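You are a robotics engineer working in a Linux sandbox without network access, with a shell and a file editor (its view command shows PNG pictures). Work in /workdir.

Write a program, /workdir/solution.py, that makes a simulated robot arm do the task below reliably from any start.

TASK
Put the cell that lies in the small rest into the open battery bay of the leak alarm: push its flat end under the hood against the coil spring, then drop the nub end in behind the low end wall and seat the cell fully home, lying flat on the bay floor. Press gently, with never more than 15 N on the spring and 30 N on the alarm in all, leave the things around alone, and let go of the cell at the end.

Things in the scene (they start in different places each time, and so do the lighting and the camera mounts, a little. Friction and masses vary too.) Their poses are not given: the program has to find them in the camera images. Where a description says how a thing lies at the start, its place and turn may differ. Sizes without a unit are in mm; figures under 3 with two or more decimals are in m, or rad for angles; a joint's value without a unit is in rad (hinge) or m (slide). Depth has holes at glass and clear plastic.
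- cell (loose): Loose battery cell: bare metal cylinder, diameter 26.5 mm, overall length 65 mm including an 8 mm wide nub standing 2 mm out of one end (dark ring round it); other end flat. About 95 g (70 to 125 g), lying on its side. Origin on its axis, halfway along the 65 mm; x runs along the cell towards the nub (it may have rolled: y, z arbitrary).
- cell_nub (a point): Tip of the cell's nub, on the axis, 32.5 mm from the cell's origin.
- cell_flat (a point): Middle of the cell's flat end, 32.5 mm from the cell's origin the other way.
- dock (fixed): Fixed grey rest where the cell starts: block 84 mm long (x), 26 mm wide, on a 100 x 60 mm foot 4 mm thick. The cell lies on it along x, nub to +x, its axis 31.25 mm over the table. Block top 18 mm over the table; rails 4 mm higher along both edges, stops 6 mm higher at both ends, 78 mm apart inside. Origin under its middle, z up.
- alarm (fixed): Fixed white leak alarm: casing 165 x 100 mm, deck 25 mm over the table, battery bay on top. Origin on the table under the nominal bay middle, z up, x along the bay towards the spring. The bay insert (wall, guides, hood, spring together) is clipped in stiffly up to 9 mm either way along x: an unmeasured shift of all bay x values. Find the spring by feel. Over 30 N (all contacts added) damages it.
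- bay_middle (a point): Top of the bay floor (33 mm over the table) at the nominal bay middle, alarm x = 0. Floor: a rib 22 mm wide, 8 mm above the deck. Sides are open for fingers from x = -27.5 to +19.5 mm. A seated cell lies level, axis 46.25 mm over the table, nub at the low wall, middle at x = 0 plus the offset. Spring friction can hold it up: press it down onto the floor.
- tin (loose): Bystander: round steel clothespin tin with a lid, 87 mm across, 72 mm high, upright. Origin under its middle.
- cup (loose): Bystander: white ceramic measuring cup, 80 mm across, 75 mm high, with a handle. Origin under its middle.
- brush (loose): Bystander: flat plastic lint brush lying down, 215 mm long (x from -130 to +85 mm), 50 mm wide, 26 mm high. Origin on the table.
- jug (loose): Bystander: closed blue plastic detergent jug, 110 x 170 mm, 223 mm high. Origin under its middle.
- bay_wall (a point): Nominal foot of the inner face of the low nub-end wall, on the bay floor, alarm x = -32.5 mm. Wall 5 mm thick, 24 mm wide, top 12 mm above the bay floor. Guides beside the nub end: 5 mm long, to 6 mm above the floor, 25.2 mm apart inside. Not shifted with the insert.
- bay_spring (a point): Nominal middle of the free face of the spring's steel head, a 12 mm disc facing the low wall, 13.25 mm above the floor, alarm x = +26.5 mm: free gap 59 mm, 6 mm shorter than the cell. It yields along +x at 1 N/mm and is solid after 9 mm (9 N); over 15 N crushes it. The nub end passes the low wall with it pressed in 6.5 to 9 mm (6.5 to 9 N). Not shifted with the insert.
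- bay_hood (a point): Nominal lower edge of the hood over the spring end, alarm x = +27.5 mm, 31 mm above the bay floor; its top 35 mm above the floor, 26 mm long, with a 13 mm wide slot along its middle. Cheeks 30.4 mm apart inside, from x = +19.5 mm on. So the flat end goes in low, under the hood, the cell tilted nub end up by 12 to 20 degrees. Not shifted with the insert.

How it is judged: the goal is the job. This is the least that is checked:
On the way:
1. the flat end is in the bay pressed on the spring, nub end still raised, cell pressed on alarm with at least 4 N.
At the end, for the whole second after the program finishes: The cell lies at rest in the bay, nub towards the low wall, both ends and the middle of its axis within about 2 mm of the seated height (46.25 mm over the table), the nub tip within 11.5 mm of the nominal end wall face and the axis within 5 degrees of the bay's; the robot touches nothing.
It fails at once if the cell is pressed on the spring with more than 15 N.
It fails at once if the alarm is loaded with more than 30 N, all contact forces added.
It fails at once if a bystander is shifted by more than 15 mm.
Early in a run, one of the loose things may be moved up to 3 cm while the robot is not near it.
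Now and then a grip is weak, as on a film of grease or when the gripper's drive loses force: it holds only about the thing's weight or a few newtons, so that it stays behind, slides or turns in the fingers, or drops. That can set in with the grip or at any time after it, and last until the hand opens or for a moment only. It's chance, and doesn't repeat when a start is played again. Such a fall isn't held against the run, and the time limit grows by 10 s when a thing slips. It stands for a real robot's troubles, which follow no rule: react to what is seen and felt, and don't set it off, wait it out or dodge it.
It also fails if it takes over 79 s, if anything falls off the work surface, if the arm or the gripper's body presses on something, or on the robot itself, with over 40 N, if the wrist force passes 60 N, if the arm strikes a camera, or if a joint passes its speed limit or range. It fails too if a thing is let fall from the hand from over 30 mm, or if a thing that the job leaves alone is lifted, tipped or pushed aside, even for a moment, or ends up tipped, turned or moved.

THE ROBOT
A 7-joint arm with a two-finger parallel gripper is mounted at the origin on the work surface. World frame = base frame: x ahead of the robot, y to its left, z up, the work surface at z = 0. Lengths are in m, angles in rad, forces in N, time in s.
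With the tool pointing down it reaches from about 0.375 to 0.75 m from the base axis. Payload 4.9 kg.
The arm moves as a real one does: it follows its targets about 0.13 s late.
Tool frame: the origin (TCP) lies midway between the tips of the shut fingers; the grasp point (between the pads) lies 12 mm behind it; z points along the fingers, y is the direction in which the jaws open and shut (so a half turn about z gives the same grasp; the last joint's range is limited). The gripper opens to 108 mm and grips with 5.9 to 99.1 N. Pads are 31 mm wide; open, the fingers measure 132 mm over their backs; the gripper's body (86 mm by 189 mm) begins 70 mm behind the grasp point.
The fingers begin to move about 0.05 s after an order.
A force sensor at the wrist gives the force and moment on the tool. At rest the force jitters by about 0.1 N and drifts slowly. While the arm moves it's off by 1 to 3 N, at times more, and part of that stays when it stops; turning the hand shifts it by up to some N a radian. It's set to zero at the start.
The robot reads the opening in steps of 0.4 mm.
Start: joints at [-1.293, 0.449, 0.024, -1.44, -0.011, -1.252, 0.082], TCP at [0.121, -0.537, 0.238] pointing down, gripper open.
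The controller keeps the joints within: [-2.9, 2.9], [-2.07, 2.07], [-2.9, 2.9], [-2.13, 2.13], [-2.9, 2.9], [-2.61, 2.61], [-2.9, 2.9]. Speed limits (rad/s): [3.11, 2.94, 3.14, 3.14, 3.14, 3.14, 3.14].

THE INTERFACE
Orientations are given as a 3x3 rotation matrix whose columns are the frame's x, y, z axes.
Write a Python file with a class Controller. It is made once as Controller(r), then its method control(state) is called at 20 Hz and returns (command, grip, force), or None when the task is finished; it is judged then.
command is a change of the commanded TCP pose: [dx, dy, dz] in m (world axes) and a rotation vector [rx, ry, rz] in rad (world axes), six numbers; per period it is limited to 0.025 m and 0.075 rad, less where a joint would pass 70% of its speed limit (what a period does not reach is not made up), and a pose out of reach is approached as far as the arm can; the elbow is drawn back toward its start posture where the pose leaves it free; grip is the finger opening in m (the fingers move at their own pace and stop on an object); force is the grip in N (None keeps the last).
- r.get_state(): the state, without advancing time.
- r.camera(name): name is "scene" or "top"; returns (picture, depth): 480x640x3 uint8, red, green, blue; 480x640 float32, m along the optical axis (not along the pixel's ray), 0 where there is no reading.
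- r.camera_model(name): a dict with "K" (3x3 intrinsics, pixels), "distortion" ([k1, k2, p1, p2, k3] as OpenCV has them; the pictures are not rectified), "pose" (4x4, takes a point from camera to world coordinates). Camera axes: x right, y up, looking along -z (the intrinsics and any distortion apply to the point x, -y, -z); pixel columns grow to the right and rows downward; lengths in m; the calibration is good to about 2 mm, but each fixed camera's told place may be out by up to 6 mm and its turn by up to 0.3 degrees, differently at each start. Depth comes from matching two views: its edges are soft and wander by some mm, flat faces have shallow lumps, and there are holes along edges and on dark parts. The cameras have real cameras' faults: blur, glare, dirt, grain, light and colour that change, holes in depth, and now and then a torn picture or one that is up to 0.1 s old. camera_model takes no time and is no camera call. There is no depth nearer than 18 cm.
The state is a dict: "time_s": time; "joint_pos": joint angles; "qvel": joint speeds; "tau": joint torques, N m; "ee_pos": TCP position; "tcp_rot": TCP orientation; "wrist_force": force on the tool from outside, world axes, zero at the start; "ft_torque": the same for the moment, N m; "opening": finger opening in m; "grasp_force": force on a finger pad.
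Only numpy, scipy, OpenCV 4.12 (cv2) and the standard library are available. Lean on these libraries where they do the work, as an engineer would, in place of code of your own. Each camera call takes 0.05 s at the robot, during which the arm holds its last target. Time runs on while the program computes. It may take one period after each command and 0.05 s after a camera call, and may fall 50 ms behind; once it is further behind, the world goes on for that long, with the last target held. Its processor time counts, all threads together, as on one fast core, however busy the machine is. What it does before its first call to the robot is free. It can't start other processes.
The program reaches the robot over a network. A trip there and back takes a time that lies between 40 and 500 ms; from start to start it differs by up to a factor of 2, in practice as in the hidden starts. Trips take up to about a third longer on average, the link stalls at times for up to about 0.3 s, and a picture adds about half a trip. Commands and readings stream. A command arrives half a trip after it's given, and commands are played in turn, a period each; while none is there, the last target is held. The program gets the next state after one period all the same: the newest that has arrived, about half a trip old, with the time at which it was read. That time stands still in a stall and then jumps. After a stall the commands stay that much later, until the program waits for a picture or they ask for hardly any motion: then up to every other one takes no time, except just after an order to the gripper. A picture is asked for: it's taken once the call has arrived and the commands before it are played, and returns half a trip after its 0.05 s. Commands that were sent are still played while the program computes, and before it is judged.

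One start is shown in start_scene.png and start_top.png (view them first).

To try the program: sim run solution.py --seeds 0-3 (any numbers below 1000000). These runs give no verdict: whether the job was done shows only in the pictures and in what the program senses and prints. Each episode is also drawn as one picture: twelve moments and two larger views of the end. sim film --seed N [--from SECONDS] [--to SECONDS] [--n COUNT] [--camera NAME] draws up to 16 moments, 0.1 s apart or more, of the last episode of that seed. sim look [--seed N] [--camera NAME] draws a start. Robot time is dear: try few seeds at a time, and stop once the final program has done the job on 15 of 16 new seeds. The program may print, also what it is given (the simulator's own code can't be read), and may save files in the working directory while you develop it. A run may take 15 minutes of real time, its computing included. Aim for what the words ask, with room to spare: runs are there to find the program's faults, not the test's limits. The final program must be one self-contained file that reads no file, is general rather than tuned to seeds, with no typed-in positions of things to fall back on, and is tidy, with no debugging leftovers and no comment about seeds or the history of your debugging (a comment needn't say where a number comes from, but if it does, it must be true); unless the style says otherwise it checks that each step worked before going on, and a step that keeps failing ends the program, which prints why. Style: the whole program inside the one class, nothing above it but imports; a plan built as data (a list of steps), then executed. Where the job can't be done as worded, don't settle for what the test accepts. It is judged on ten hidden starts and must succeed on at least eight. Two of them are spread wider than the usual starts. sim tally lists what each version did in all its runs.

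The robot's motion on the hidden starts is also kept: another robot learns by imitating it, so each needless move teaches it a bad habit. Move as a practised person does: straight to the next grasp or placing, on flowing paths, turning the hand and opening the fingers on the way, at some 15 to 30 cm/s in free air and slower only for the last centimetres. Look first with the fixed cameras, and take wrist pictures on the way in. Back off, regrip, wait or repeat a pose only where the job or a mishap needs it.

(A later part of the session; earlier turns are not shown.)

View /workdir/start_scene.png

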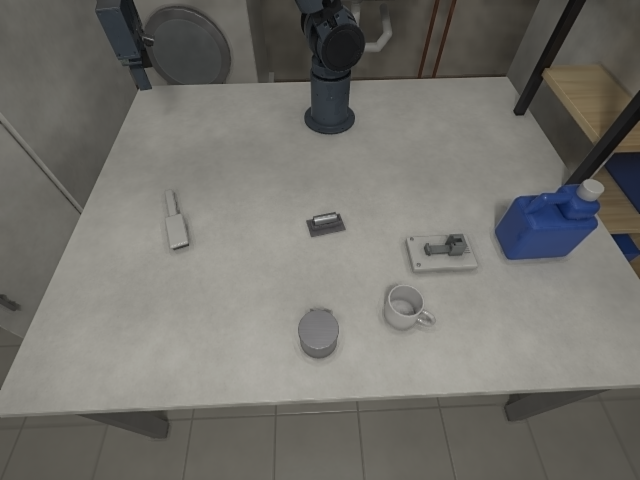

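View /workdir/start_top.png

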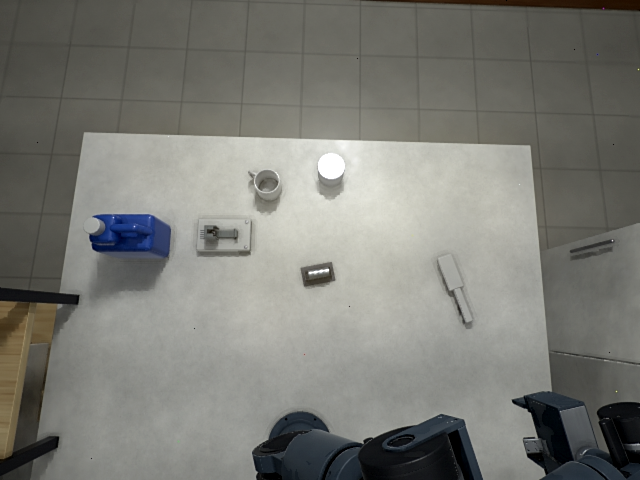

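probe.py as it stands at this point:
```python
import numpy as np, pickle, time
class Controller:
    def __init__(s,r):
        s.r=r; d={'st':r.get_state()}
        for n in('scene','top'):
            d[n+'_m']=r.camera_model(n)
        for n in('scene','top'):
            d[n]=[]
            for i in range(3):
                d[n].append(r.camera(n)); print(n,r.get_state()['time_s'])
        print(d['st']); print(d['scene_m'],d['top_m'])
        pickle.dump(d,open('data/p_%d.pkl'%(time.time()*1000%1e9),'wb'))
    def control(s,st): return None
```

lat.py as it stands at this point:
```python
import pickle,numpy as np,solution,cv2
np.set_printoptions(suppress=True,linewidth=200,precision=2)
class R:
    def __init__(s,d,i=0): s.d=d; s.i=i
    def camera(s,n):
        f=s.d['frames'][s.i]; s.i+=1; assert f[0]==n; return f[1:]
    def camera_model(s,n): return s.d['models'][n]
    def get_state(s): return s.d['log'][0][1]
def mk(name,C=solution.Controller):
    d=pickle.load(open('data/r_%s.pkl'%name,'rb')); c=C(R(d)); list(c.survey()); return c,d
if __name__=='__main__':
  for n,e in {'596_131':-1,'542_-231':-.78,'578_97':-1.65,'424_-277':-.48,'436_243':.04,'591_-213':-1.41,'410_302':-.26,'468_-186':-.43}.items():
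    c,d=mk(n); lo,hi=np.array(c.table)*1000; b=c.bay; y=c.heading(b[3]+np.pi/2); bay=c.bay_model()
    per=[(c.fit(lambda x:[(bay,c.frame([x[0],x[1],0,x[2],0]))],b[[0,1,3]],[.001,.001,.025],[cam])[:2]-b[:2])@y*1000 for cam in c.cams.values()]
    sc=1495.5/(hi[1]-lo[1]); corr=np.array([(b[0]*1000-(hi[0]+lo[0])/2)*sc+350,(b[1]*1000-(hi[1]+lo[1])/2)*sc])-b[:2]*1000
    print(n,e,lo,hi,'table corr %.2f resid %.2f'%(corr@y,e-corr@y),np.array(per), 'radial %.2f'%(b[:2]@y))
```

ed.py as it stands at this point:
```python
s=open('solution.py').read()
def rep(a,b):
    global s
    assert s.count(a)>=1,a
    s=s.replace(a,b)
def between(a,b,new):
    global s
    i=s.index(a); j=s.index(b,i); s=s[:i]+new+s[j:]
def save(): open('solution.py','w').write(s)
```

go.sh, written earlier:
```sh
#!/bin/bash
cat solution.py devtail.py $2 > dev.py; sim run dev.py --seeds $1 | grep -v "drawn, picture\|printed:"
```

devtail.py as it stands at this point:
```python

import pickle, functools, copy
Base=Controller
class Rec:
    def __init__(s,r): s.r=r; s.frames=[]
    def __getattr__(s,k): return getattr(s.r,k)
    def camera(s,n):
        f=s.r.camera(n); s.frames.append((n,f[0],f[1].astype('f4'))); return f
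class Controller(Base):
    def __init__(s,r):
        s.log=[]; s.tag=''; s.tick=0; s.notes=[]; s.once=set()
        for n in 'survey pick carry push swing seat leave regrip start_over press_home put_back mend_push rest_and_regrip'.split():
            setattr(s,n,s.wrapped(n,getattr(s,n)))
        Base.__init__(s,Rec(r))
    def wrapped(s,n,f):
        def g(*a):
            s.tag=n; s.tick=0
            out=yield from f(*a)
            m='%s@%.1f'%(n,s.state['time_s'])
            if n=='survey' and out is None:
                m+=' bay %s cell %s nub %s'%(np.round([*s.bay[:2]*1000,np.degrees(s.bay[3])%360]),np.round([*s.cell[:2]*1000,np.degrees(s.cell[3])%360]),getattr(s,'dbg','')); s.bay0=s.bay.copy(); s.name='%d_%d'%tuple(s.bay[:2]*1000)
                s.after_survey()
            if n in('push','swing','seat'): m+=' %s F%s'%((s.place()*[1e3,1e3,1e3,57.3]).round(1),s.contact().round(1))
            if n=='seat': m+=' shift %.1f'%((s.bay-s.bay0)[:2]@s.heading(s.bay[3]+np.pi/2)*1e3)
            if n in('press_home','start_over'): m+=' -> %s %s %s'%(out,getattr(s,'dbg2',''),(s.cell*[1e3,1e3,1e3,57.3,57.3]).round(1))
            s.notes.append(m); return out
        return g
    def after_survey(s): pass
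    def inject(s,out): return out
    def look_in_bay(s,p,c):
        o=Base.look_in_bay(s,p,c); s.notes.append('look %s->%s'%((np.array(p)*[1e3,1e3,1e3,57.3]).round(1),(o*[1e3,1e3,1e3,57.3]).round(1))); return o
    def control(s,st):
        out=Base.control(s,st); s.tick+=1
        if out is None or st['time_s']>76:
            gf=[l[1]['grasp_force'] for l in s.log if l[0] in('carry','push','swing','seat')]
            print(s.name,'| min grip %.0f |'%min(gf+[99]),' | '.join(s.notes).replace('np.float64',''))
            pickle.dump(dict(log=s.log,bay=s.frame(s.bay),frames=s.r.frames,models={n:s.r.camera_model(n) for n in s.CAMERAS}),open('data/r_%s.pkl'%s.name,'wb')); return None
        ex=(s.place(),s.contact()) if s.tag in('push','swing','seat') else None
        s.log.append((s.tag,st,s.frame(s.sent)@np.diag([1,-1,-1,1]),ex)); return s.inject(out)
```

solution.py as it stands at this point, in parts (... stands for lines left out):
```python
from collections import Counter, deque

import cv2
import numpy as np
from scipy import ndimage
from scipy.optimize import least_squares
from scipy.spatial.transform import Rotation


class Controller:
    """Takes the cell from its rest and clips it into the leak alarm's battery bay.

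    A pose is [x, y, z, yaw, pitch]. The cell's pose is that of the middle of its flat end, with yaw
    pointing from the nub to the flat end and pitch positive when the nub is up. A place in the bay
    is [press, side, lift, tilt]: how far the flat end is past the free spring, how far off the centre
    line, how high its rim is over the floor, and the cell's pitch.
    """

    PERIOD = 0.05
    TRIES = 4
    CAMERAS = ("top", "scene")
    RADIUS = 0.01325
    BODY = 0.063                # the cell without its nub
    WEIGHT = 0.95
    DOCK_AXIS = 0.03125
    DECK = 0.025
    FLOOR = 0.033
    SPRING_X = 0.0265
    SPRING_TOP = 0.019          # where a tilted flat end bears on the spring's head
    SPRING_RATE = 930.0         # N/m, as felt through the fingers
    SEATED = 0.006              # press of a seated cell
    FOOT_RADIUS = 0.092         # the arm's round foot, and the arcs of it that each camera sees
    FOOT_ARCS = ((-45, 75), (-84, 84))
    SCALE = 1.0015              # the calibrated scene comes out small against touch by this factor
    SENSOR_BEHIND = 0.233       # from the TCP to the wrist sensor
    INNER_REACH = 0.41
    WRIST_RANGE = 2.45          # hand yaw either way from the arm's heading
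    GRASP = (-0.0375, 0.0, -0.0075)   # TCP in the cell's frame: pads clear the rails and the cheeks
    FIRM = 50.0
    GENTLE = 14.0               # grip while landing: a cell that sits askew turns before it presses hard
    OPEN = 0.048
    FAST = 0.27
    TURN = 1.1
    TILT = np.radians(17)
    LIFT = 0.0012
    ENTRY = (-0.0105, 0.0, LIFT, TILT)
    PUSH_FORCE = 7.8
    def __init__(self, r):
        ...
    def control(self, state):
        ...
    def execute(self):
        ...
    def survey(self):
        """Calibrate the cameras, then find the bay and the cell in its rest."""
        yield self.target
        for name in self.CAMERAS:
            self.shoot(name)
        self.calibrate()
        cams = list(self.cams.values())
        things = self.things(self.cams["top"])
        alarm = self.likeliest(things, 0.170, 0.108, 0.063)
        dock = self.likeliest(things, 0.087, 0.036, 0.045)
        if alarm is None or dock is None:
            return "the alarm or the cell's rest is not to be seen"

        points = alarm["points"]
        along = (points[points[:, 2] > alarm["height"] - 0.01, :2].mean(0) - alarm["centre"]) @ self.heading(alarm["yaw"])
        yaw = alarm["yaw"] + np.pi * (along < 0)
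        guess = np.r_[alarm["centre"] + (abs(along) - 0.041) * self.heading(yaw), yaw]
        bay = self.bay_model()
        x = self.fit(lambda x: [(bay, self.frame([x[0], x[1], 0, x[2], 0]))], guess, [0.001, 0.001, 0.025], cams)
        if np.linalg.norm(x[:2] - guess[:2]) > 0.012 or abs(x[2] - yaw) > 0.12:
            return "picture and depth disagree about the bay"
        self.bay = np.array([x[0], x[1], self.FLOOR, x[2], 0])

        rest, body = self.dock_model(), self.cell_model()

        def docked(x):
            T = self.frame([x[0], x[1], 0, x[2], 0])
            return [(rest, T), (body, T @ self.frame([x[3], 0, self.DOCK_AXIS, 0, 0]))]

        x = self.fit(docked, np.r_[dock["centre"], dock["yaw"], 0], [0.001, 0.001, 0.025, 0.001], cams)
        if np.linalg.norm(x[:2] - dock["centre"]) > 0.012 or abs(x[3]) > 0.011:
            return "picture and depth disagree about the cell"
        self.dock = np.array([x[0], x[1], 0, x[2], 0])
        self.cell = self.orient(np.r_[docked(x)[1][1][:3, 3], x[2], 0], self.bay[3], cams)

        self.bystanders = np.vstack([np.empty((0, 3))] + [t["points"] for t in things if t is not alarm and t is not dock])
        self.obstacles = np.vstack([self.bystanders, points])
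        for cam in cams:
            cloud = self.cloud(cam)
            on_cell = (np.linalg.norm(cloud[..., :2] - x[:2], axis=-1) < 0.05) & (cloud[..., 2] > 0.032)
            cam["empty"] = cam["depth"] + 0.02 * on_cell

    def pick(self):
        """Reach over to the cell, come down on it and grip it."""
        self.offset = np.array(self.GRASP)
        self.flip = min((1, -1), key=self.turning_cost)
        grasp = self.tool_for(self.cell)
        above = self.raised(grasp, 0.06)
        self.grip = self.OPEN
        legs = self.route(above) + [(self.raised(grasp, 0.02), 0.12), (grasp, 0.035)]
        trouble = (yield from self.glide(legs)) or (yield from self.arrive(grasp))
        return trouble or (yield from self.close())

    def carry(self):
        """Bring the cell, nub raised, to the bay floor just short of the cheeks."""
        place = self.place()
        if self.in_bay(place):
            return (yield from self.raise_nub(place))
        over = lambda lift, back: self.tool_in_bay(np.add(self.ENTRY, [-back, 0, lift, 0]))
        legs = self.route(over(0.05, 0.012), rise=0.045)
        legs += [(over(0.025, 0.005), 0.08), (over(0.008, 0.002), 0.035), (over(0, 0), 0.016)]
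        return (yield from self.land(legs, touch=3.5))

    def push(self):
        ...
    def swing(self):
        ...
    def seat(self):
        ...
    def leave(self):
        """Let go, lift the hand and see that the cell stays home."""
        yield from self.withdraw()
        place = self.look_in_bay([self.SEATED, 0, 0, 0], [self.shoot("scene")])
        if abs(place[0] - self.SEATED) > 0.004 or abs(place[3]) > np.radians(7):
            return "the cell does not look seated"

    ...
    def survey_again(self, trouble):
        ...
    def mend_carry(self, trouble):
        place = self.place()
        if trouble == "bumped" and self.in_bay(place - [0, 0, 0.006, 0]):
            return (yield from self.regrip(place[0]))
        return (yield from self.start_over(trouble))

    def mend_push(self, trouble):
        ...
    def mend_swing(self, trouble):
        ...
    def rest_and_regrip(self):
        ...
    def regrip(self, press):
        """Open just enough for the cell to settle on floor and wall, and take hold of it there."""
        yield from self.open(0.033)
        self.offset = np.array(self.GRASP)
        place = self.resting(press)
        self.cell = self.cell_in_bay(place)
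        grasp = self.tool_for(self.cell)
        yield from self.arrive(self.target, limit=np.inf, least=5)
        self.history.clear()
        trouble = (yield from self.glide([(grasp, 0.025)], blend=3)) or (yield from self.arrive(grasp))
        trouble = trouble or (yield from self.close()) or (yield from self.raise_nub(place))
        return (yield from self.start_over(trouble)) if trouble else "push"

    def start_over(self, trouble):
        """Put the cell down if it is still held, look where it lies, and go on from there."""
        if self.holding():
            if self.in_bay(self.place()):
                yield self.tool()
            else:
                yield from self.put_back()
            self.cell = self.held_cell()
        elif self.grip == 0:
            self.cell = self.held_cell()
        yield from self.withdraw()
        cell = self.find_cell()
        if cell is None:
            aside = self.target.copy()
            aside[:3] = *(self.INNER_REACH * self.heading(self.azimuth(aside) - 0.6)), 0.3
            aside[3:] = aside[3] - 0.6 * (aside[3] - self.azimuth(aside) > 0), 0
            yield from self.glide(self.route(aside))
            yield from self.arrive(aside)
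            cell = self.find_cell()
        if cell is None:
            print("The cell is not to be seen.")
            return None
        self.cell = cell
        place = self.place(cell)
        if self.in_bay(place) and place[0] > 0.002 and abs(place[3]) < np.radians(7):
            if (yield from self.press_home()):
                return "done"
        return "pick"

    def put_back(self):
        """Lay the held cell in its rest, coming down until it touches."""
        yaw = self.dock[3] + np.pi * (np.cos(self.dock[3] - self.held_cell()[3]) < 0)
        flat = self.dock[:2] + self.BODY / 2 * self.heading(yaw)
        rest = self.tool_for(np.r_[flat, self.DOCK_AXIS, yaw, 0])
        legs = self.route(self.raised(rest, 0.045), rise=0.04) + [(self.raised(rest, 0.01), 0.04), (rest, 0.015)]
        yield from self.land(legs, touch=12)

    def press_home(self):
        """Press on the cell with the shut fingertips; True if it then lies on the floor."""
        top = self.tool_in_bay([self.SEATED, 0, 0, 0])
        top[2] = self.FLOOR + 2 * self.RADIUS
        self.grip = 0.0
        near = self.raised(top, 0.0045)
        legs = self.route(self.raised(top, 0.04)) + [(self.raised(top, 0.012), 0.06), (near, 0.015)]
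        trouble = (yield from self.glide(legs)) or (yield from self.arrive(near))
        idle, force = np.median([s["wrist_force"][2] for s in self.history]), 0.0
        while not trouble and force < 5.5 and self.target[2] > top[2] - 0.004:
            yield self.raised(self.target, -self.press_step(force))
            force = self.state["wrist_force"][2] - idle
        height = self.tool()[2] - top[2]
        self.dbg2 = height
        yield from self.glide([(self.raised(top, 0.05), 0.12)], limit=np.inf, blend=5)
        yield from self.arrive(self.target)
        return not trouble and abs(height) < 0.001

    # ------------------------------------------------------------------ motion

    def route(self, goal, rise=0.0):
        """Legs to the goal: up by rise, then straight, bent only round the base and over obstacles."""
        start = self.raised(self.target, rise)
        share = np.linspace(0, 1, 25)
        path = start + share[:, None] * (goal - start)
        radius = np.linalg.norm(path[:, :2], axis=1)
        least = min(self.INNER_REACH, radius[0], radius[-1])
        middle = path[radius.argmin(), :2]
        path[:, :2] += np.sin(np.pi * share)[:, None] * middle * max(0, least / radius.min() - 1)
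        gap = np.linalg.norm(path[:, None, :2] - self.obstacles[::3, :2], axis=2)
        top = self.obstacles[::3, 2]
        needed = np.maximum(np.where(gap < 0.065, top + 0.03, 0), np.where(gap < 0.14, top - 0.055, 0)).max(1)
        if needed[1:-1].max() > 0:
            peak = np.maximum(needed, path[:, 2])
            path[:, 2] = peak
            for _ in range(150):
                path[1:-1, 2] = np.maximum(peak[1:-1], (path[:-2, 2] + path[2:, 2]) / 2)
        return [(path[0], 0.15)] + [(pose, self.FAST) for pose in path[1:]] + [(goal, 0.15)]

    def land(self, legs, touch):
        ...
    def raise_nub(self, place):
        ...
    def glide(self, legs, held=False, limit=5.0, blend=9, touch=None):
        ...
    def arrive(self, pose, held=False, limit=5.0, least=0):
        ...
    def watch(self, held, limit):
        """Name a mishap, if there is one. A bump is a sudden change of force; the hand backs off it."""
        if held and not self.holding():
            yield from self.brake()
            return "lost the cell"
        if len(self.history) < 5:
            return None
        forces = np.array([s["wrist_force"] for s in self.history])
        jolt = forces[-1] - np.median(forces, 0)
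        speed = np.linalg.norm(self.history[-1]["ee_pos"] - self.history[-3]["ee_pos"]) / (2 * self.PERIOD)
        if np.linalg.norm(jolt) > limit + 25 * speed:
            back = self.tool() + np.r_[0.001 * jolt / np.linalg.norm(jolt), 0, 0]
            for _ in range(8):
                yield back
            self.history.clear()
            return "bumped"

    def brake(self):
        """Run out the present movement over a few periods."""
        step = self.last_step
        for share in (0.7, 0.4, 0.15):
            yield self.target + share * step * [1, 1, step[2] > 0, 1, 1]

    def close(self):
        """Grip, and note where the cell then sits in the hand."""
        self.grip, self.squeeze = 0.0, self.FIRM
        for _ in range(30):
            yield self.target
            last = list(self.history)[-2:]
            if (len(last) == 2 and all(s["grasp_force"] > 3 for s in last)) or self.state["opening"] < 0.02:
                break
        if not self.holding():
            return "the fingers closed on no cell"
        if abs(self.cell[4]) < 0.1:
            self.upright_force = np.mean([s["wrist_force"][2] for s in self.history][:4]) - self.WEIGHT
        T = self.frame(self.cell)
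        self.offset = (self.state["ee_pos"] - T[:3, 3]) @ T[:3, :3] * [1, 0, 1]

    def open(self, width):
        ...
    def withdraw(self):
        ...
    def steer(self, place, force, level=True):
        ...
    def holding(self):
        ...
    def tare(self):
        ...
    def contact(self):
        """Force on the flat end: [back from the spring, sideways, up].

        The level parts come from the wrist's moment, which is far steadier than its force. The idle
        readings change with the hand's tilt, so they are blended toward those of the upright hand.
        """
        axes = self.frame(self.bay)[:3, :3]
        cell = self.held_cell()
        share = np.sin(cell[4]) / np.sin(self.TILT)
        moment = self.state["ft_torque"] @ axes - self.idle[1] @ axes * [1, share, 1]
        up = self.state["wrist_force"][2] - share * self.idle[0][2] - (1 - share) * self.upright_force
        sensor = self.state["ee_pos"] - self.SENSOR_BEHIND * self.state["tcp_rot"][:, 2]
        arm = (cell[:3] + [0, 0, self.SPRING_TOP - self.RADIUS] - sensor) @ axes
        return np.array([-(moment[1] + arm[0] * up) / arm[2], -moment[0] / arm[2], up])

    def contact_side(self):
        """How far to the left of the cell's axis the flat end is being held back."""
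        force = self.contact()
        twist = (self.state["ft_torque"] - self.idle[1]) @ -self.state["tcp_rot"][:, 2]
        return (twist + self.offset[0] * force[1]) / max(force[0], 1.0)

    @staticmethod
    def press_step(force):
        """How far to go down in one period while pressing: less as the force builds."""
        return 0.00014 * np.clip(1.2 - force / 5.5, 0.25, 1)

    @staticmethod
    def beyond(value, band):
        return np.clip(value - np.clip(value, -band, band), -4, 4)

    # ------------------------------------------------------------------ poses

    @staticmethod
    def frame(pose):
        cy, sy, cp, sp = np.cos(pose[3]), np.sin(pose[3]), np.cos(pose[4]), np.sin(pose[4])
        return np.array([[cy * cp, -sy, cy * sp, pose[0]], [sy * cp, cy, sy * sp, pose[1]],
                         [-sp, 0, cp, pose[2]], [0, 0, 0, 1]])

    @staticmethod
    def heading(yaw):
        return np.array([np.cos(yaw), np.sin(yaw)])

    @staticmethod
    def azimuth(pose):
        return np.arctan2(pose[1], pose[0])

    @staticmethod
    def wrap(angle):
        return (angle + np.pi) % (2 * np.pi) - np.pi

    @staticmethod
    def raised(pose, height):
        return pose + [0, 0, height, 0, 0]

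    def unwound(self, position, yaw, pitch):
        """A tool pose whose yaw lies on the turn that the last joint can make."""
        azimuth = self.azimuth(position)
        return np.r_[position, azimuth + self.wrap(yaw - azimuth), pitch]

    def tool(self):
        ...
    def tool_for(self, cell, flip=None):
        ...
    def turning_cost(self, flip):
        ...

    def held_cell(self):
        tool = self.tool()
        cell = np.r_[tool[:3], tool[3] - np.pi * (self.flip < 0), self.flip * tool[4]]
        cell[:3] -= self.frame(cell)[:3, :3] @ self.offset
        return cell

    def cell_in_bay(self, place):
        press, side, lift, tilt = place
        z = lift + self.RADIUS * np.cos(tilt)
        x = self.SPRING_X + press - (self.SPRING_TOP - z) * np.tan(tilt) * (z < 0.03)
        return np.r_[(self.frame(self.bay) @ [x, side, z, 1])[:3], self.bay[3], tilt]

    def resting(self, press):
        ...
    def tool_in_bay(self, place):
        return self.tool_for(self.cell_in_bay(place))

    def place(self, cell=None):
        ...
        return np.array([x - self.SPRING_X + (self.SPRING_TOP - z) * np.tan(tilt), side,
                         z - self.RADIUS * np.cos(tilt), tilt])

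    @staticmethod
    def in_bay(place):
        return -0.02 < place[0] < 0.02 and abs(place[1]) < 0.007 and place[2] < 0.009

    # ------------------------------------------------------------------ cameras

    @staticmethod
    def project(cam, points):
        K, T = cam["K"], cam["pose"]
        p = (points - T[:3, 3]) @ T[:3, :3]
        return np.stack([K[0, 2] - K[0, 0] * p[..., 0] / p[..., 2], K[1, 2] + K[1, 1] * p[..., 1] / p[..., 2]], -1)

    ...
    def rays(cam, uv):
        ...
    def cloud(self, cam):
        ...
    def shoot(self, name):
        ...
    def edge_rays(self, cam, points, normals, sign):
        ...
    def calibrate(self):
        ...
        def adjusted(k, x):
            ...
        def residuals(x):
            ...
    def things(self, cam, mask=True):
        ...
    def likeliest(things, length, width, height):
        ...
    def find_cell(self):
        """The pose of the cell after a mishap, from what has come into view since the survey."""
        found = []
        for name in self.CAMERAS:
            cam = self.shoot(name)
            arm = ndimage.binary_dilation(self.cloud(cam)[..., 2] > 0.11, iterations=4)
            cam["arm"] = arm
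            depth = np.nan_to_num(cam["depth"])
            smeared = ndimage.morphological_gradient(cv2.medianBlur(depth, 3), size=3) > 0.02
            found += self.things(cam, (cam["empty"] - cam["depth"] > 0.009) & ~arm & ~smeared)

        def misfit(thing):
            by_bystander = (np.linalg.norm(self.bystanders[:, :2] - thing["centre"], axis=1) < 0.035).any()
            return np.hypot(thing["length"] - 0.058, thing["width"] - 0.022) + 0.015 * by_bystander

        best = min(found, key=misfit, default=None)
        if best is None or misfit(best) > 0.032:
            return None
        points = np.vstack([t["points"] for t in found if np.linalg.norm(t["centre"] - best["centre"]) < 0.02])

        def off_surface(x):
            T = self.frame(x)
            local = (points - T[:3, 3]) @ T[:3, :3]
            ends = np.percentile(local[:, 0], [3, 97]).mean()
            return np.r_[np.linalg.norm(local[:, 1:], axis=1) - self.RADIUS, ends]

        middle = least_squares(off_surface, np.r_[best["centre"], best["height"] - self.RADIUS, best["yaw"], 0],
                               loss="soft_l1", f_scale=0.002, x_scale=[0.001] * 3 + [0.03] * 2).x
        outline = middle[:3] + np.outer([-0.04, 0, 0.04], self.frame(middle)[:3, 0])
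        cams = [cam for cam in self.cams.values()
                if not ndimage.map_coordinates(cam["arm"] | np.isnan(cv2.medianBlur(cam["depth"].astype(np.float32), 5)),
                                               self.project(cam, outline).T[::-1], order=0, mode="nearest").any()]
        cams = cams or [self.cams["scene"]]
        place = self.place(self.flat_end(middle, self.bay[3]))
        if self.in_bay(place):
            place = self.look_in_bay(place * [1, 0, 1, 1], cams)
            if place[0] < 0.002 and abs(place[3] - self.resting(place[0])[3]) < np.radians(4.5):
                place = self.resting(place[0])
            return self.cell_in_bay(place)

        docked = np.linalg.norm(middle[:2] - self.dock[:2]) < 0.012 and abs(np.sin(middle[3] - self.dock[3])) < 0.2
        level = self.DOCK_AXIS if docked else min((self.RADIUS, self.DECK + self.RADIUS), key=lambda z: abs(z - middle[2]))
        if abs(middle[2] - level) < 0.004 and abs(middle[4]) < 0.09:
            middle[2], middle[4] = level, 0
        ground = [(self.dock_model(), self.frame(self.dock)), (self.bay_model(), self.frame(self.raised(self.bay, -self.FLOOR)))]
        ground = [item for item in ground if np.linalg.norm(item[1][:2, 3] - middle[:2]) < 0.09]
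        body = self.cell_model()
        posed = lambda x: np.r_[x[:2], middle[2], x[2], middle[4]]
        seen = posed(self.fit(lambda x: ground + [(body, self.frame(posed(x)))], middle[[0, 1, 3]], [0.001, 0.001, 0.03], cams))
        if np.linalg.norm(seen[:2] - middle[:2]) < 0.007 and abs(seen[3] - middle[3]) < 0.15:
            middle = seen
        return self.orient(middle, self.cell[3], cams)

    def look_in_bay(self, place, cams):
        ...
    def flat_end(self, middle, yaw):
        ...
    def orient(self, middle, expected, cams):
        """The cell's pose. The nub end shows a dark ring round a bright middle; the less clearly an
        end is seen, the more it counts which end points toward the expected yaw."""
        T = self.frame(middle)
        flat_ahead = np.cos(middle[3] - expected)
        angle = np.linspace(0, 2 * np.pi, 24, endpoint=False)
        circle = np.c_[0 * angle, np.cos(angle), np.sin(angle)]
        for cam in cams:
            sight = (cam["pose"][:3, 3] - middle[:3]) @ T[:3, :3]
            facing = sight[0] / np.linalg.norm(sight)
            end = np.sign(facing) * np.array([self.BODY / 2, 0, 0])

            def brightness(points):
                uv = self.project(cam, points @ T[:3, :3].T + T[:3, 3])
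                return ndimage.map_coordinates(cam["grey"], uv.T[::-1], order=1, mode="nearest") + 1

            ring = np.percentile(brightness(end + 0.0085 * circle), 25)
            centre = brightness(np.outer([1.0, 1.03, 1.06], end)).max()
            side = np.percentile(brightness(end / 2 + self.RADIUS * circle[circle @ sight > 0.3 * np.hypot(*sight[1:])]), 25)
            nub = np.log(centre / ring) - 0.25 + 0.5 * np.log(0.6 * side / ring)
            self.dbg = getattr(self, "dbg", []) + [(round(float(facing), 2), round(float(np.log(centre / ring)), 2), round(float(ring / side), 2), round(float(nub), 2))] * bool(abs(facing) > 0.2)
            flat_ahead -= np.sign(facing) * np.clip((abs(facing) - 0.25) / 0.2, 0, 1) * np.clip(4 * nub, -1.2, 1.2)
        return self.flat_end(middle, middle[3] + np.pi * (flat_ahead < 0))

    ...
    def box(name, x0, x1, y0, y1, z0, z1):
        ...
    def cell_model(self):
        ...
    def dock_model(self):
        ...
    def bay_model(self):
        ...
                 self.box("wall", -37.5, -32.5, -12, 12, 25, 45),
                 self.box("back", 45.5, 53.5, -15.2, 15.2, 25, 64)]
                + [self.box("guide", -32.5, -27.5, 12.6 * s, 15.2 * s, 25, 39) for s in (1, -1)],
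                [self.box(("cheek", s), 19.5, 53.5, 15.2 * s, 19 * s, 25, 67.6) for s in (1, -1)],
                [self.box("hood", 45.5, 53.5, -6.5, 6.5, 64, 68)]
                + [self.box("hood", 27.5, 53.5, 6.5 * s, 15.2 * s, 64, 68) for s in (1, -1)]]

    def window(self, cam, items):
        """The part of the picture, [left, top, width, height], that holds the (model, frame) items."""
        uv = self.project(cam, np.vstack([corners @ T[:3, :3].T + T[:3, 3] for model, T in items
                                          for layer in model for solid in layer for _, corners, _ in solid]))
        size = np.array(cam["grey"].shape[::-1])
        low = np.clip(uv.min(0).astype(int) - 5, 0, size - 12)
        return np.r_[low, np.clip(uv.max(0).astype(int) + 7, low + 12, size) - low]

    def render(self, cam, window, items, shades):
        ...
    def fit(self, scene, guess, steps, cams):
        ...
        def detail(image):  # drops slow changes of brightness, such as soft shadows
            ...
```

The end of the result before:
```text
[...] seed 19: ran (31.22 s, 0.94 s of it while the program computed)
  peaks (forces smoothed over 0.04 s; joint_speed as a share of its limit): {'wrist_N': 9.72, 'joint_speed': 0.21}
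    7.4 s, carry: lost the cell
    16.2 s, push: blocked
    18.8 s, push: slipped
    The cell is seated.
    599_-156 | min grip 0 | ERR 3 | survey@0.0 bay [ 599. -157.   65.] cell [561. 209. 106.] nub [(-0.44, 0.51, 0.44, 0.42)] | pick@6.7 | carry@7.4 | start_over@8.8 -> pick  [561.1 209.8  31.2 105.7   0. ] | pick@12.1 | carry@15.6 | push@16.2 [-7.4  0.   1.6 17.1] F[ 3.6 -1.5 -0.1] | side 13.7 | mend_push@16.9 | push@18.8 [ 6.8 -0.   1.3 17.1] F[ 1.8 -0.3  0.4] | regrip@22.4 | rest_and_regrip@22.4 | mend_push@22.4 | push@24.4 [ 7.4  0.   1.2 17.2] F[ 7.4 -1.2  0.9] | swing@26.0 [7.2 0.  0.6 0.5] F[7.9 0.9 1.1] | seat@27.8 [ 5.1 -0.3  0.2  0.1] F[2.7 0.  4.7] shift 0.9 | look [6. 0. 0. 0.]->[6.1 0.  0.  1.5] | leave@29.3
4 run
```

```bash
cd /workdir; ls pics | grep _16; sim film --seed 16 --from 1 --to 6.1 --n 4 --camera top; sim run probe.py --seeds 16 >/dev/null; ls -t data | head -2; cp pics/film_*_16.png pics/z2.png
```

View /workdir/pics/z2.png

```text
film_32_16.png
picture: /workdir/pics/part_4_16.png
p_219427931.pkl
r_599_-156.pkl
```

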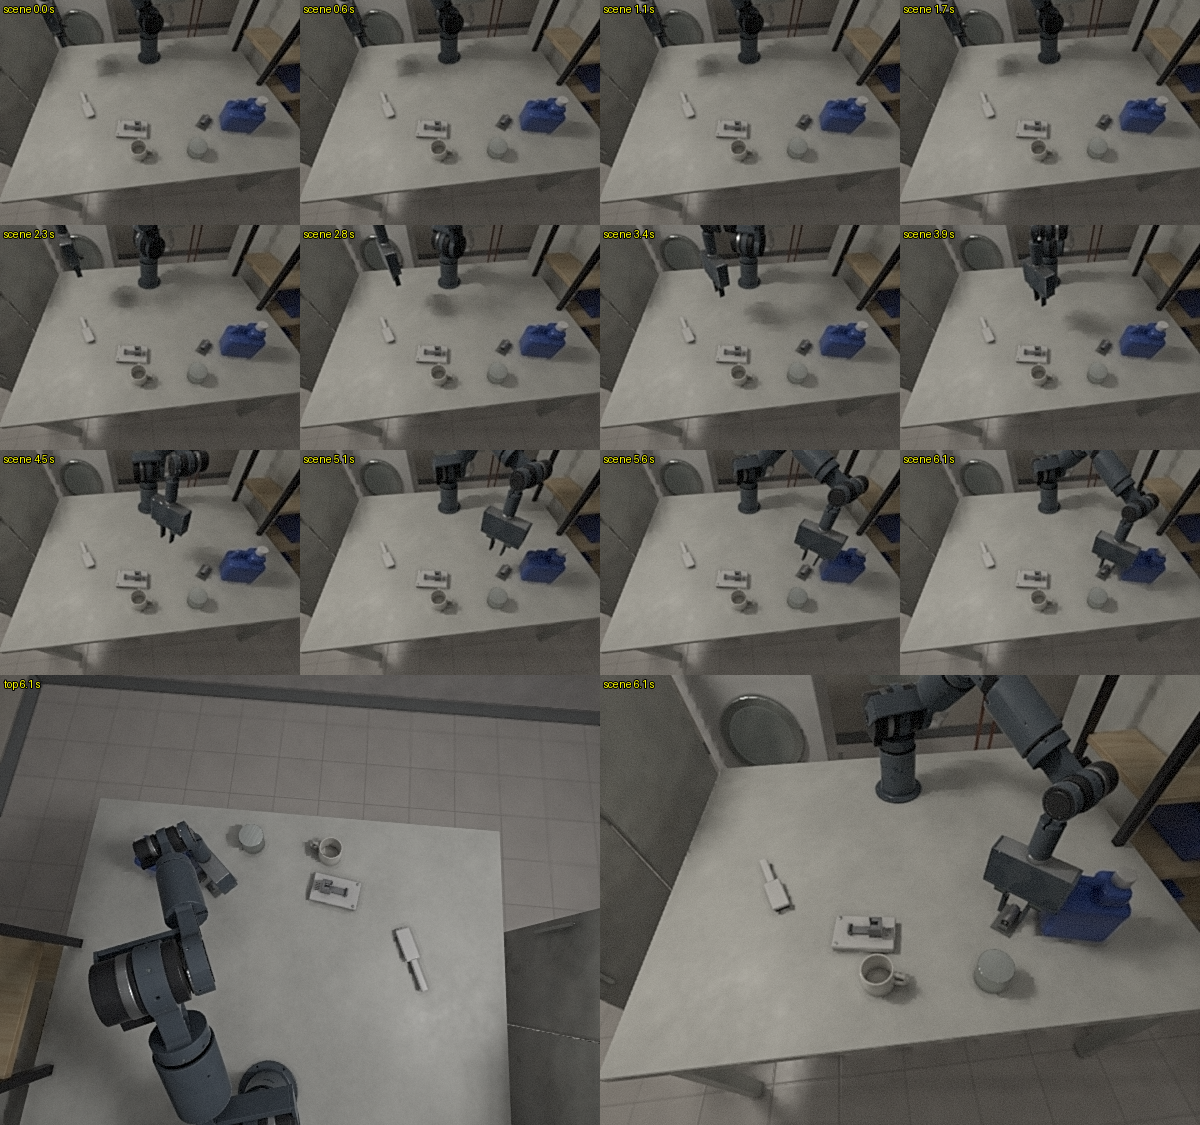

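```bash
cd /workdir; python3 - <<'E'
import pickle,glob
d=pickle.load(open(sorted(glob.glob('data/p_*'))[-1],'rb'))
pickle.dump(dict(log=[(0,d['st'])],frames=[(n,*f) for n in('top','scene') for f in d[n]],models={n:d[n+'_m'] for n in('top','scene')}),open('data/r_s16.pkl','wb'))
E
cat > clr.py <<'E'
from lat import *
import glob
from scipy.spatial.transform import Rotation as Ro
for f in sorted(glob.glob('data/r_*.pkl')):
    c,d=mk(f[7:-4]); c.offset=np.array(c.GRASP); P=c.bystanders; J=P[P[:,2]>.09]
    def cl(cell,flip,roll,x0=-.061):
        T=c.frame(cell); R=T[:3,:3]@Ro.from_rotvec([roll,0,0]).as_matrix(); Q=(P-(T[:3,3]+R@c.offset))@R*[flip,flip,1]
        e=np.maximum([x0,-.095,.082]-Q,Q-[.028,.095,.215]); return (np.linalg.norm(np.maximum(e,0),axis=1)+np.minimum(e.max(1),0)).min()*1e3
    print(f[7:-4],'dock',np.array([cl(c.cell,s,0) for s in(1,-1)]).round(),'bay',np.array([cl(c.cell_in_bay([.008,0,0,.3]),s,0) for s in(1,-1)]).round(),'jug-dock %.0f jug-bay %.0f'%tuple(np.linalg.norm(J[:,:2]-p[:2],axis=1).min()*1e3 for p in(c.dock,c.bay)),end=' ')
    if 's16' in f:
        print(np.degrees(c.cell[3]),c.cell,c.dbg,[[round(cl(c.cell,s,r)) for r in(-.35,-.26,-.17,0,.17,.26,.35)] for s in(1,-1)])
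        im=np.full((800,800,3),255,'u1')
        for p in P[np.argsort(P[:,2])]: cv2.circle(im,(int(400+2000*(p[1]-c.dock[1])),int(400+2000*(p[0]-c.dock[0]))),2,[int(x) for x in cv2.applyColorMap(np.uint8([[p[2]*1100]]),cv2.COLORMAP_TURBO)[0,0]],-1)
        T=c.frame(c.cell); q=(np.array([[-.028,-.095,0],[.028,-.095,0],[.028,.095,0],[-.028,.095,0]])+c.offset)@T[:3,:3].T+T[:3,3]
        cv2.polylines(im,[(400+2000*(q[:,1::-1]-c.dock[1::-1])).astype('i4')],1,(0,0,0)); cv2.imwrite('pics/z1.png',im)
    elif len(d['frames'])>6:
        cam=c.cams['scene']; A=c.things(cam); c.r.i=len(d['frames'])-3; c.shoot('scene'); B=c.things(cam)
        print([(round(a['height']*1e3),round(min(np.linalg.norm(a['centre']-b['centre']) for b in B)*1e3)) for a in A if 8e-3<min(np.linalg.norm(a['centre']-b['centre']) for b in B)<.05])
E
python3 clr.py
```

View /workdir/pics/z1.png

```text
410_302 dock [81. 84.] bay [79. 79.] jug-dock 485 jug-bay 176 []
424_-277 dock [142. 109.] bay [130. 136.] jug-dock 169 jug-bay 711 []
429_-161 dock [99. 81.] bay [172. 162.] jug-dock 341 jug-bay 610 []
436_243 dock [83. 89.] bay [123.  90.] jug-dock 604 jug-bay 193 []
449_155 dock [80. 94.] bay [163. 146.] jug-dock 622 jug-bay 267 [(222, 15), (44, 9)]
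468_-186 dock [169. 183.] bay [190. 190.] jug-dock 384 jug-bay 611 [(222, 33)]
501_-266 dock [45. 42.] bay [164. 166.] jug-dock 310 jug-bay 680 [(222, 35)]
512_151 dock [81. 90.] bay [144. 143.] jug-dock 429 jug-bay 263 [(222, 9)]
542_-231 dock [132. 108.] bay [142. 127.] jug-dock 323 jug-bay 638 [(43, 9)]
544_-130 dock [75. 48.] bay [127. 121.] jug-dock 272 jug-bay 542 []
559_176 dock [77. 92.] bay [94. 61.] jug-dock 626 jug-bay 166 []
569_178 dock [106. 101.] bay [122. 112.] jug-dock 606 jug-bay 201 []
578_97 dock [63. 41.] bay [108.  96.] jug-dock 599 jug-bay 361 [(223, 20)]
590_203 dock [143. 111.] bay [78. 45.] jug-dock 529 jug-bay 139 [(70, 12)]
591_-213 dock [175. 175.] bay [122.  91.] jug-dock 264 jug-bay 598 [(222, 9)]
596_131 dock [99. 94.] bay [75. 70.] jug-dock 556 jug-bay 278 [(222, 18)]
599_-156 dock [64. 87.] bay [93. 69.] jug-dock 191 jug-bay 525 []
626_-96 dock [92. 97.] bay [94. 74.] jug-dock 177 jug-bay 468 []
638_-99 dock [78. 45.] bay [56. 41.] jug-dock 107 jug-bay 460 []
s16 dock [ -7. -19.] bay [51. 45.] jug-dock 80 jug-bay 483 136.99643634618337 [0.64 0.26 0.03 2.39 0.  ] [(-0.61, 0.46, 0.65, 0.17)] [[16, 9, 3, -7, -14, -15, -16], [1, -4, -10, -19, -31, -37, -42]]
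```

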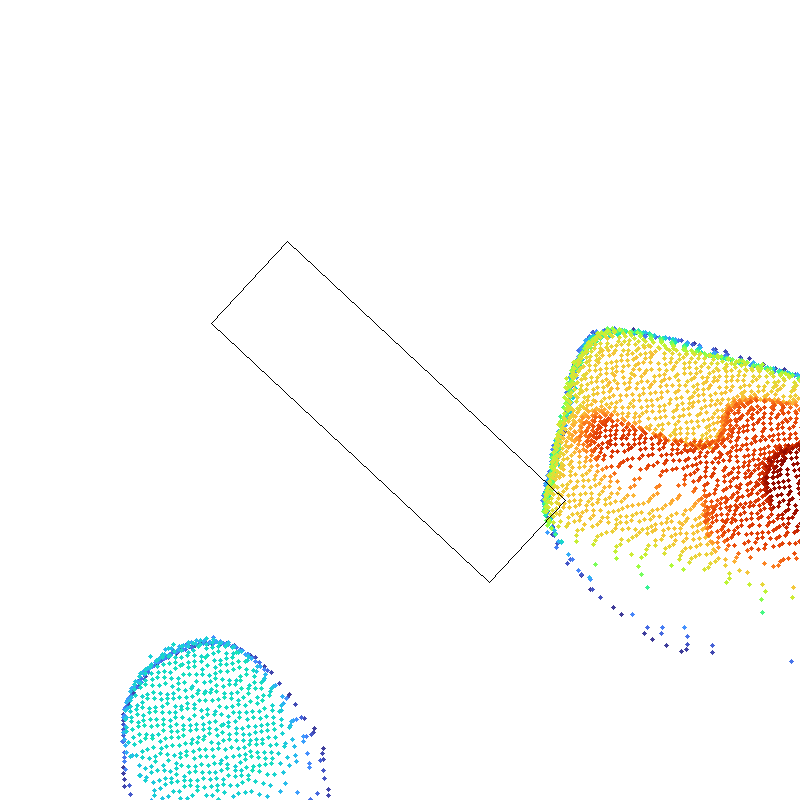

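```bash
cd /workdir; python3 - <<'E'
from ed import *
rep("from collections import Counter, deque\n","from collections import Counter, deque\nfrom itertools import product\n")
between("    A pose is [x","    \"\"\"\n\n    PERIOD","""    The cell's pose, [x, y, z, yaw, pitch], is that of the middle of its flat end, with yaw pointing
    from the nub to the flat end and pitch positive when the nub is up. The tool's pose has a roll
    as well: the hand's lean about the cell's axis. A place in the bay is [press, side, lift, tilt]:
    how far the flat end is past the free spring, how far off the centre line, how high its rim is
    over the floor, and the cell's pitch.
""")
rep("    FIRM =","    LEANS = np.radians([0, 8, -8, 14, -14, 20, -20, 26, -26])\n    FIRM =")
rep("""        self.obstacles = np.vstack([self.bystanders, points])
""","""        self.obstacles = np.vstack([self.bystanders, points])
        casing = self.frame([*alarm["centre"], 0, self.bay[3], 0])
        self.fixtures = np.vstack([self.tops(bay, self.frame(self.raised(self.bay, -self.FLOOR))),
                                   self.tops([[self.box("casing", -84, 84, -51, 51, 0, 25)]], casing),
                                   self.tops(rest, self.frame(self.dock))])
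""")
between("    def pick(self)","    def carry(self)",'''    def pick(self):
        """Reach over to the cell, come down on it and grip it."""
        opening = self.choose_grasp()
        if opening is None:
            return "no room for the hand at the cell"
        grasp = self.tool_for(self.cell, self.lean)
        self.grip = opening
        speed = 0.015 if np.linalg.norm(self.cell[:2] - self.bay[:2]) < 0.12 else 0.035
        legs = self.route(self.raised(grasp, 0.06)) + [(self.raised(grasp, 0.02), 0.12), (grasp, speed)]
        trouble = (yield from self.glide(legs)) or (yield from self.arrive(grasp))
        return trouble or (yield from self.close(self.lean))

''')
rep("""        place = self.place()
        if self.in_bay(place):
            return (yield from self.raise_nub(place))
""","""        if self.offset[0] > self.GRASP[0] + 0.004:
            return "the cell is held too near its flat end"
        place = self.place()
        if self.in_bay(place):
            return (yield from self.raise_nub(place))
""")
rep("np.radians(7):\n            return \"the cell does not look","np.radians(8):\n            return \"the cell does not look")
rep("""        grasp = self.tool_for(self.cell)
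        yield from self.arrive(self.target""","""        grasp = self.tool_in_bay(place)
        yield from self.arrive(self.target""")
rep("(yield from self.close()) or","(yield from self.close(self.bay_lean)) or")
between("            aside = self.target.copy()","            yield from self.glide(self.route(aside))","""            azimuth = self.azimuth(self.target) - 0.6
            aside = np.r_[self.INNER_REACH * self.heading(azimuth), 0.3, self.target[3] - 0.6, 0, 0]
""")
rep("""        rest = self.tool_for(np.r_[flat, self.DOCK_AXIS, yaw, 0])
""","""        cell = np.r_[flat, self.DOCK_AXIS, yaw, 0]
        rest = self.tool_for(cell, self.best_lean([cell])[1])
""")
rep("""        top = self.tool_in_bay([self.SEATED, 0, 0, 0])
        top[2] = self.FLOOR + 2 * self.RADIUS
""","""        self.offset = np.array([self.GRASP[0], 0, self.RADIUS])
        top = self.tool_in_bay([self.SEATED, 0, 0, 0])
""")
rep("""        needed = np.maximum(np.where(gap < 0.065, top + 0.03, 0), np.where(gap < 0.14, top - 0.055, 0)).max(1)
""","""        body = 0.055 - 0.095 * np.abs(path[:, 5:])  # how far above the TCP the gripper's body is clear
        needed = np.maximum(np.where(gap < 0.065, top + 0.03, 0), np.where(gap < 0.14, top - body, 0)).max(1)
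""")
rep("np.linalg.norm(jolt), 0, 0]","np.linalg.norm(jolt), 0, 0, 0]")
rep("[1, 1, step[2] > 0, 1, 1]","[1, 1, step[2] > 0, 1, 1, 1]")
rep("    def close(self):","    def close(self, lean):")
rep("""        T = self.frame(self.cell)
        self.offset =""","""        T = self.frame(np.r_[self.cell, lean])
        self.offset =""")
rep("""arm[2], -moment[0] / arm[2], up])""","""arm[2], (arm[1] * up - moment[0]) / arm[2], up])""")
rep("""    # ------------------------------------------------------------------ motion
""",'''    # ------------------------------------------------------------------ choosing a grasp

    def choose_grasp(self):
        """Settle which way round, where and with what lean to grip. Returns the opening to come in
        with, or None if the hand has no room."""
        in_bay = self.in_bay(self.place(self.cell))
        docked = self.docked(self.cell[:3] - self.frame(self.cell)[:3, 0] * self.BODY / 2, self.cell[3])
        near = lambda points, reach: points[np.linalg.norm(points[:, :2] - self.cell[:2], axis=1) < reach]
        bystanders = near(self.bystanders, 0.25)
        # In the rest and in the bay, the usual grasp is known to leave the fingers room.
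        around = np.vstack([near(bystanders, 0.1) + [0, 0, 0.004], near(self.fixtures, 0 if in_bay or docked else 0.1)])
        shifts = (0,) if in_bay or docked else (0, -0.01, 0.012, 0.024)
        bay_cells = [self.cell_in_bay(place) for place in (self.ENTRY, [0.008, 0, 0, self.TILT], [0.008, 0, 0, 0])]
        options = []
        for flip in (1, -1):
            self.flip, self.offset = flip, np.array(self.GRASP)
            bay_cost, bay_lean = self.best_lean(bay_cells)
            poses = self.tool_for(self.cell, 0), self.tool_for(bay_cells[0], 0)
            turning = abs(poses[0][3] - self.target[3]) + abs(poses[1][3] - poses[0][3])
            excess = sum(max(0, abs(pose[3] - self.azimuth(pose)) - self.WRIST_RANGE) for pose in poses)
            for lean, shift, tight in product(self.LEANS, shifts, (False, True)):
                depth = min(-self.GRASP[2], (0.008 - self.RADIUS * np.sin(abs(lean))) / np.cos(lean))
                depth = min(depth, 0.004) if tight or shift else depth
                opening = 0.035 if tight else self.OPEN
                self.offset = np.array([self.GRASP[0] + shift, 0, -depth])
                grasp = self.tool_for(self.cell, lean)
                body = self.body_room(grasp, bystanders)
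                fingers = self.room(grasp, around, [-0.016, -opening / 2 - 0.012, 0], [0.016, opening / 2 + 0.012, 0.082])
                cost = (bay_cost + 0.4 * turning + 40 * excess + self.crowding(body, lean) + tight
                        + 2 * (shift != 0) + 3 * (shift > 0) + 3000 * max(0, 0.0015 - fingers))
                if body > -0.003 and fingers > -0.001:
                    options.append((cost, flip, lean, bay_lean, self.offset, opening))
        if not options:
            return None
        _, self.flip, self.lean, self.bay_lean, self.offset, opening = min(options, key=lambda option: option[0])
        return opening

    def best_lean(self, cells):
        """The cost and angle of the least lean that keeps the gripper's body off the bystanders."""
        points = self.bystanders[np.linalg.norm(self.bystanders[:, :2] - cells[0][:2], axis=1) < 0.27]
        return min((self.crowding(min(self.body_room(self.tool_for(cell, lean), points) for cell in cells), lean), lean)
                   for lean in self.LEANS)

    @staticmethod
    def crowding(room, lean):
        return 3 * abs(lean) + 100 * max(0, 0.022 - room) + 1000 * max(0, 0.008 - room)

    def body_room(self, pose, points):
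        return self.room(pose, points, [-0.06, -0.095, 0.082], [0.028, 0.095, 0.23])

    def room(self, pose, points, low, high):
        """Least distance from the points to a box on the tool (z up the hand); negative inside it."""
        local = (points - pose[:3]) @ self.frame(pose)[:3, :3]
        outside = np.maximum(low - local, local - high)
        return (np.linalg.norm(np.maximum(outside, 0), axis=1) + np.minimum(outside.max(1), 0)).min(initial=1.0)

    # ------------------------------------------------------------------ motion
''')
between("    def frame(pose)","    @staticmethod\n    def heading",'''    def frame(pose):
        """The 4 x 4 frame of a position followed by yaw, pitch and, if given, roll."""
        angles = (*pose[3:], 0.0)[:3]
        (cy, cp, cr), (sy, sp, sr) = np.cos(angles), np.sin(angles)
        return np.array([[cy * cp, cy * sp * sr - sy * cr, cy * sp * cr + sy * sr, pose[0]],
                         [sy * cp, sy * sp * sr + cy * cr, sy * sp * cr - cy * sr, pose[1]],
                         [-sp, cp * sr, cp * cr, pose[2]], [0, 0, 0, 1]])

''')
rep("return pose + [0, 0, height, 0, 0]","return np.r_[pose[:2], pose[2] + height, pose[3:]]")
between("    def unwound(","    def cell_in_bay",'''    def unwound(self, position, yaw, pitch, roll):
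        """A tool pose whose yaw lies on the turn that the last joint can make."""
        azimuth = self.azimuth(position)
        return np.r_[position, azimuth + self.wrap(yaw - azimuth), pitch, roll]

    def tool(self):
        upright = Rotation.from_matrix(self.state["tcp_rot"] * [1, -1, -1])
        return self.unwound(self.state["ee_pos"], *upright.as_euler("ZYX"))

    def tool_for(self, cell, lean):
        position = cell[:3] + self.frame(np.r_[cell, lean])[:3, :3] @ self.offset
        return self.unwound(position, cell[3] + np.pi * (self.flip < 0), self.flip * cell[4], self.flip * lean)

    def held_cell(self):
        tool = self.tool()
        hand = np.r_[tool[:3], tool[3] - np.pi * (self.flip < 0), self.flip * tool[4:]]
        return np.r_[tool[:3] - self.frame(hand)[:3, :3] @ self.offset, hand[3:5]]

''')
rep("self.tool_for(self.cell_in_bay(place))","self.tool_for(self.cell_in_bay(place), self.bay_lean)")
rep("""    # ------------------------------------------------------------------ cameras
""","""    def docked(self, middle, yaw):
        return np.linalg.norm(middle[:2] - self.dock[:2]) < 0.012 and abs(np.sin(yaw - self.dock[3])) < 0.2

    # ------------------------------------------------------------------ cameras
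""")
between("        docked = np.linalg.norm(middle[:2] - self.dock","        if abs(middle[2] - level)","""        levels = [self.DOCK_AXIS] if self.docked(middle, middle[3]) else [self.RADIUS, self.DECK + self.RADIUS]
        level = min(levels, key=lambda z: abs(z - middle[2]))
""")
rep("        def docked(x):","        def in_rest(x):"); rep("self.fit(docked,","self.fit(in_rest,"); rep("docked(x)[1]","in_rest(x)[1]")
rep("np.log(centre / ring) - 0.25 + 0.5 * np.log","np.log(centre / ring) - 0.22 + 0.25 * np.log"); rep("np.clip(4 * nub,","np.clip(5 * nub,")
rep("    def window(self",'''    @staticmethod
    def tops(model, T):
        """Points about 3 mm apart on the top faces of a model made of boxes."""
        points = []
        for corners in (solid[-1][1] for layer in model for solid in layer):
            axes = [np.linspace(a, b, int((b - a) / 0.003) + 2) for a, b in zip(corners.min(0), corners.max(0))]
            points.append(np.stack(np.meshgrid(axes[0], axes[1], axes[2][:1]), -1).reshape(-1, 3))
        return np.vstack(points) @ T[:3, :3].T + T[:3, 3]

    def window(self''')
save()
E
python3 - <<'E'
from lat import *
import glob,time
for f in sorted(glob.glob('data/r_*.pkl')):
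    c,d=mk(f[7:-4]); t=time.process_time(); o=c.choose_grasp(); print(f,o,c.flip,np.degrees([c.lean,c.bay_lean]),c.offset*1e3,round(time.process_time()-t,3))
E
sed -i "s/            if n in('push','swing','seat'): m/            if n=='pick' and out is None: m+=' flip %d lean %s off %s'%(s.flip,np.degrees([s.lean,s.bay_lean]).round(),(s.offset*1e3).round(1))\n&/" devtail.py
./go.sh 16,20-22
```

```text
data/r_410_302.pkl 0.048 -1 [0. 0.] [-37.5   0.   -7.5] 0.028
data/r_424_-277.pkl 0.048 1 [0. 0.] [-37.5   0.   -7.5] 0.017
data/r_429_-161.pkl 0.048 -1 [0. 0.] [-37.5   0.   -7.5] 0.012
data/r_436_243.pkl 0.048 -1 [0. 0.] [-37.5   0.   -7.5] 0.033
data/r_449_155.pkl 0.048 -1 [0. 0.] [-37.5   0.   -7.5] 0.017
data/r_468_-186.pkl 0.048 -1 [0. 0.] [-37.5   0.   -7.5] 0.012
data/r_501_-266.pkl 0.048 -1 [0. 0.] [-37.5   0.   -7.5] 0.017
data/r_512_151.pkl 0.048 -1 [0. 0.] [-37.5   0.   -7.5] 0.013
data/r_542_-231.pkl 0.048 -1 [0. 0.] [-37.5   0.   -7.5] 0.016
data/r_544_-130.pkl 0.048 1 [0. 0.] [-37.5   0.   -7.5] 0.012
data/r_559_176.pkl 0.048 -1 [0. 0.] [-37.5   0.   -7.5] 0.039
data/r_569_178.pkl 0.048 -1 [0. 0.] [-37.5   0.   -7.5] 0.018
data/r_578_97.pkl 0.048 -1 [0. 0.] [-37.5   0.   -7.5] 0.011
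data/r_590_203.pkl 0.048 -1 [0. 0.] [-37.5   0.   -7.5] 0.022
data/r_591_-213.pkl 0.048 -1 [0. 0.] [-37.5   0.   -7.5] 0.014
data/r_596_131.pkl 0.048 -1 [0. 0.] [-37.5   0.   -7.5] 0.018
data/r_599_-156.pkl 0.048 -1 [0. 0.] [-37.5   0.   -7.5] 0.028
data/r_626_-96.pkl 0.048 -1 [0. 0.] [-37.5   0.   -7.5] 0.023
data/r_638_-99.pkl 0.048 -1 [0. 0.] [-37.5   0.   -7.5] 0.031
data/r_s16.pkl 0.048 -1 [-26.   0.] [-37.5    0.    -2.44] 0.021
seed 16: ran (21.05 s, 1.09 s of it while the program computed)
  peaks (forces smoothed over 0.04 s; joint_speed as a share of its limit): {'wrist_N': 11.75, 'joint_speed': 0.19}
    The cell is seated.
    659_-165 | min grip 14 | survey@0.0 bay [ 660. -165.   82.] cell [636. 263. 137.] nub [(-0.61, 0.46, 0.65, 0.22)] | pick@7.7 flip -1 lean [-26.   0.] off [-37.8  -0.   -1.8] | carry@12.2 | push@14.2 [ 7.1  0.1  1.3 17.2] F[ 7.5 -0.2  0.6] | swing@15.9 [6.7 0.1 0.4 0.4] F[7.9 0.8 2. ] | seat@18.0 [ 4.6 -0.2 -0.2  0.1] F[ 2.9 -2.1  6.4] shift -0.1 | look [6. 0. 0. 0.]->[5.6 0.  0.  0.9] | leave@19.3
seed 20: ran (24.49 s, 0.68 s of it while the program computed)
  peaks (forces smoothed over 0.04 s; joint_speed as a share of its limit): {'wrist_N': 9.37, 'joint_speed': 0.2}
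    12.7 s, push: slipped
    The cell is seated.
    585_-263 | min grip 13 | survey@0.0 bay [ 585. -263.   91.] cell [549. 254. 113.] nub [(-0.52, 1.06, 0.34, 0.98)] | pick@6.8 flip -1 lean [0. 0.] off [-37.7   0.   -7. ] | carry@10.9 | push@12.7 [ 4.5  0.1  1.2 17.1] F[ 1.  0. -0.] | regrip@16.3 | rest_and_regrip@16.3 | mend_push@16.3 | push@18.4 [ 8.   0.1  1.4 17.2] F[ 7.5 -0.5  2.7] | swing@20.0 [ 7.3 -0.2  0.6  0.5] F[7.8 0.3 1. ] | seat@21.4 [ 5.2 -0.4 -0.2  0.2] F[2.8 1.1 7.9] shift 0.1 | look [6. 0. 0. 0.]->[6.7 0.  0.  1.8] | leave@22.8
seed 21: ran (17.94 s, 0.94 s of it while the program computed)
  peaks (forces smoothed over 0.04 s; joint_speed as a share of its limit): {'wrist_N': 12.36, 'joint_speed': 0.33}
    The cell is seated.
    599_110 | min grip 14 | survey@0.0 bay [599. 110.  66.] cell [ 547. -173.   40.] nub [(0.52, 0.03, 0.9, -0.29)] | pick@5.7 flip -1 lean [0. 0.] off [-37.8   0.   -7.6] | carry@8.8 | push@11.1 [ 8.8  0.1  1.2 17.2] F[ 7.5 -0.8  1.9] | swing@12.8 [ 8.5 -0.3  0.7  0.4] F[7.9 0.6 1.2] | seat@14.8 [ 6.2  0.4 -0.   0. ] F[ 2.3 -1.2  1.3] shift -0.0 | look [6. 0. 0. 0.]->[6.3 0.  0.  2.4] | leave@16.1
seed 22: ran (19.59 s, 0.79 s of it while the program computed)
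  peaks (forces smoothed over 0.04 s; joint_speed as a share of its limit): {'wrist_N': 9.22, 'joint_speed': 0.25}
    The cell is seated.
    637_-73 | min grip 14 | survey@0.0 bay [638. -73.  99.] cell [504.  68.  88.] nub [] | pick@6.4 flip -1 lean [0. 0.] off [-37.8   0.   -7.1] | carry@9.4 | push@13.0 [ 8.6 -0.6  1.6 17.2] F[7.5 0.5 3.2] | swing@14.7 [ 7.9 -0.4  1.2  0.4] F[7.9 0.5 1.1] | seat@16.5 [ 5.8 -0.2 -0.3  0.1] F[2.7 0.3 6.2] shift 0.0 | look [6. 0. 0. 0.]->[5.9 0.  0.  3.7] | leave@17.9
4 run
```

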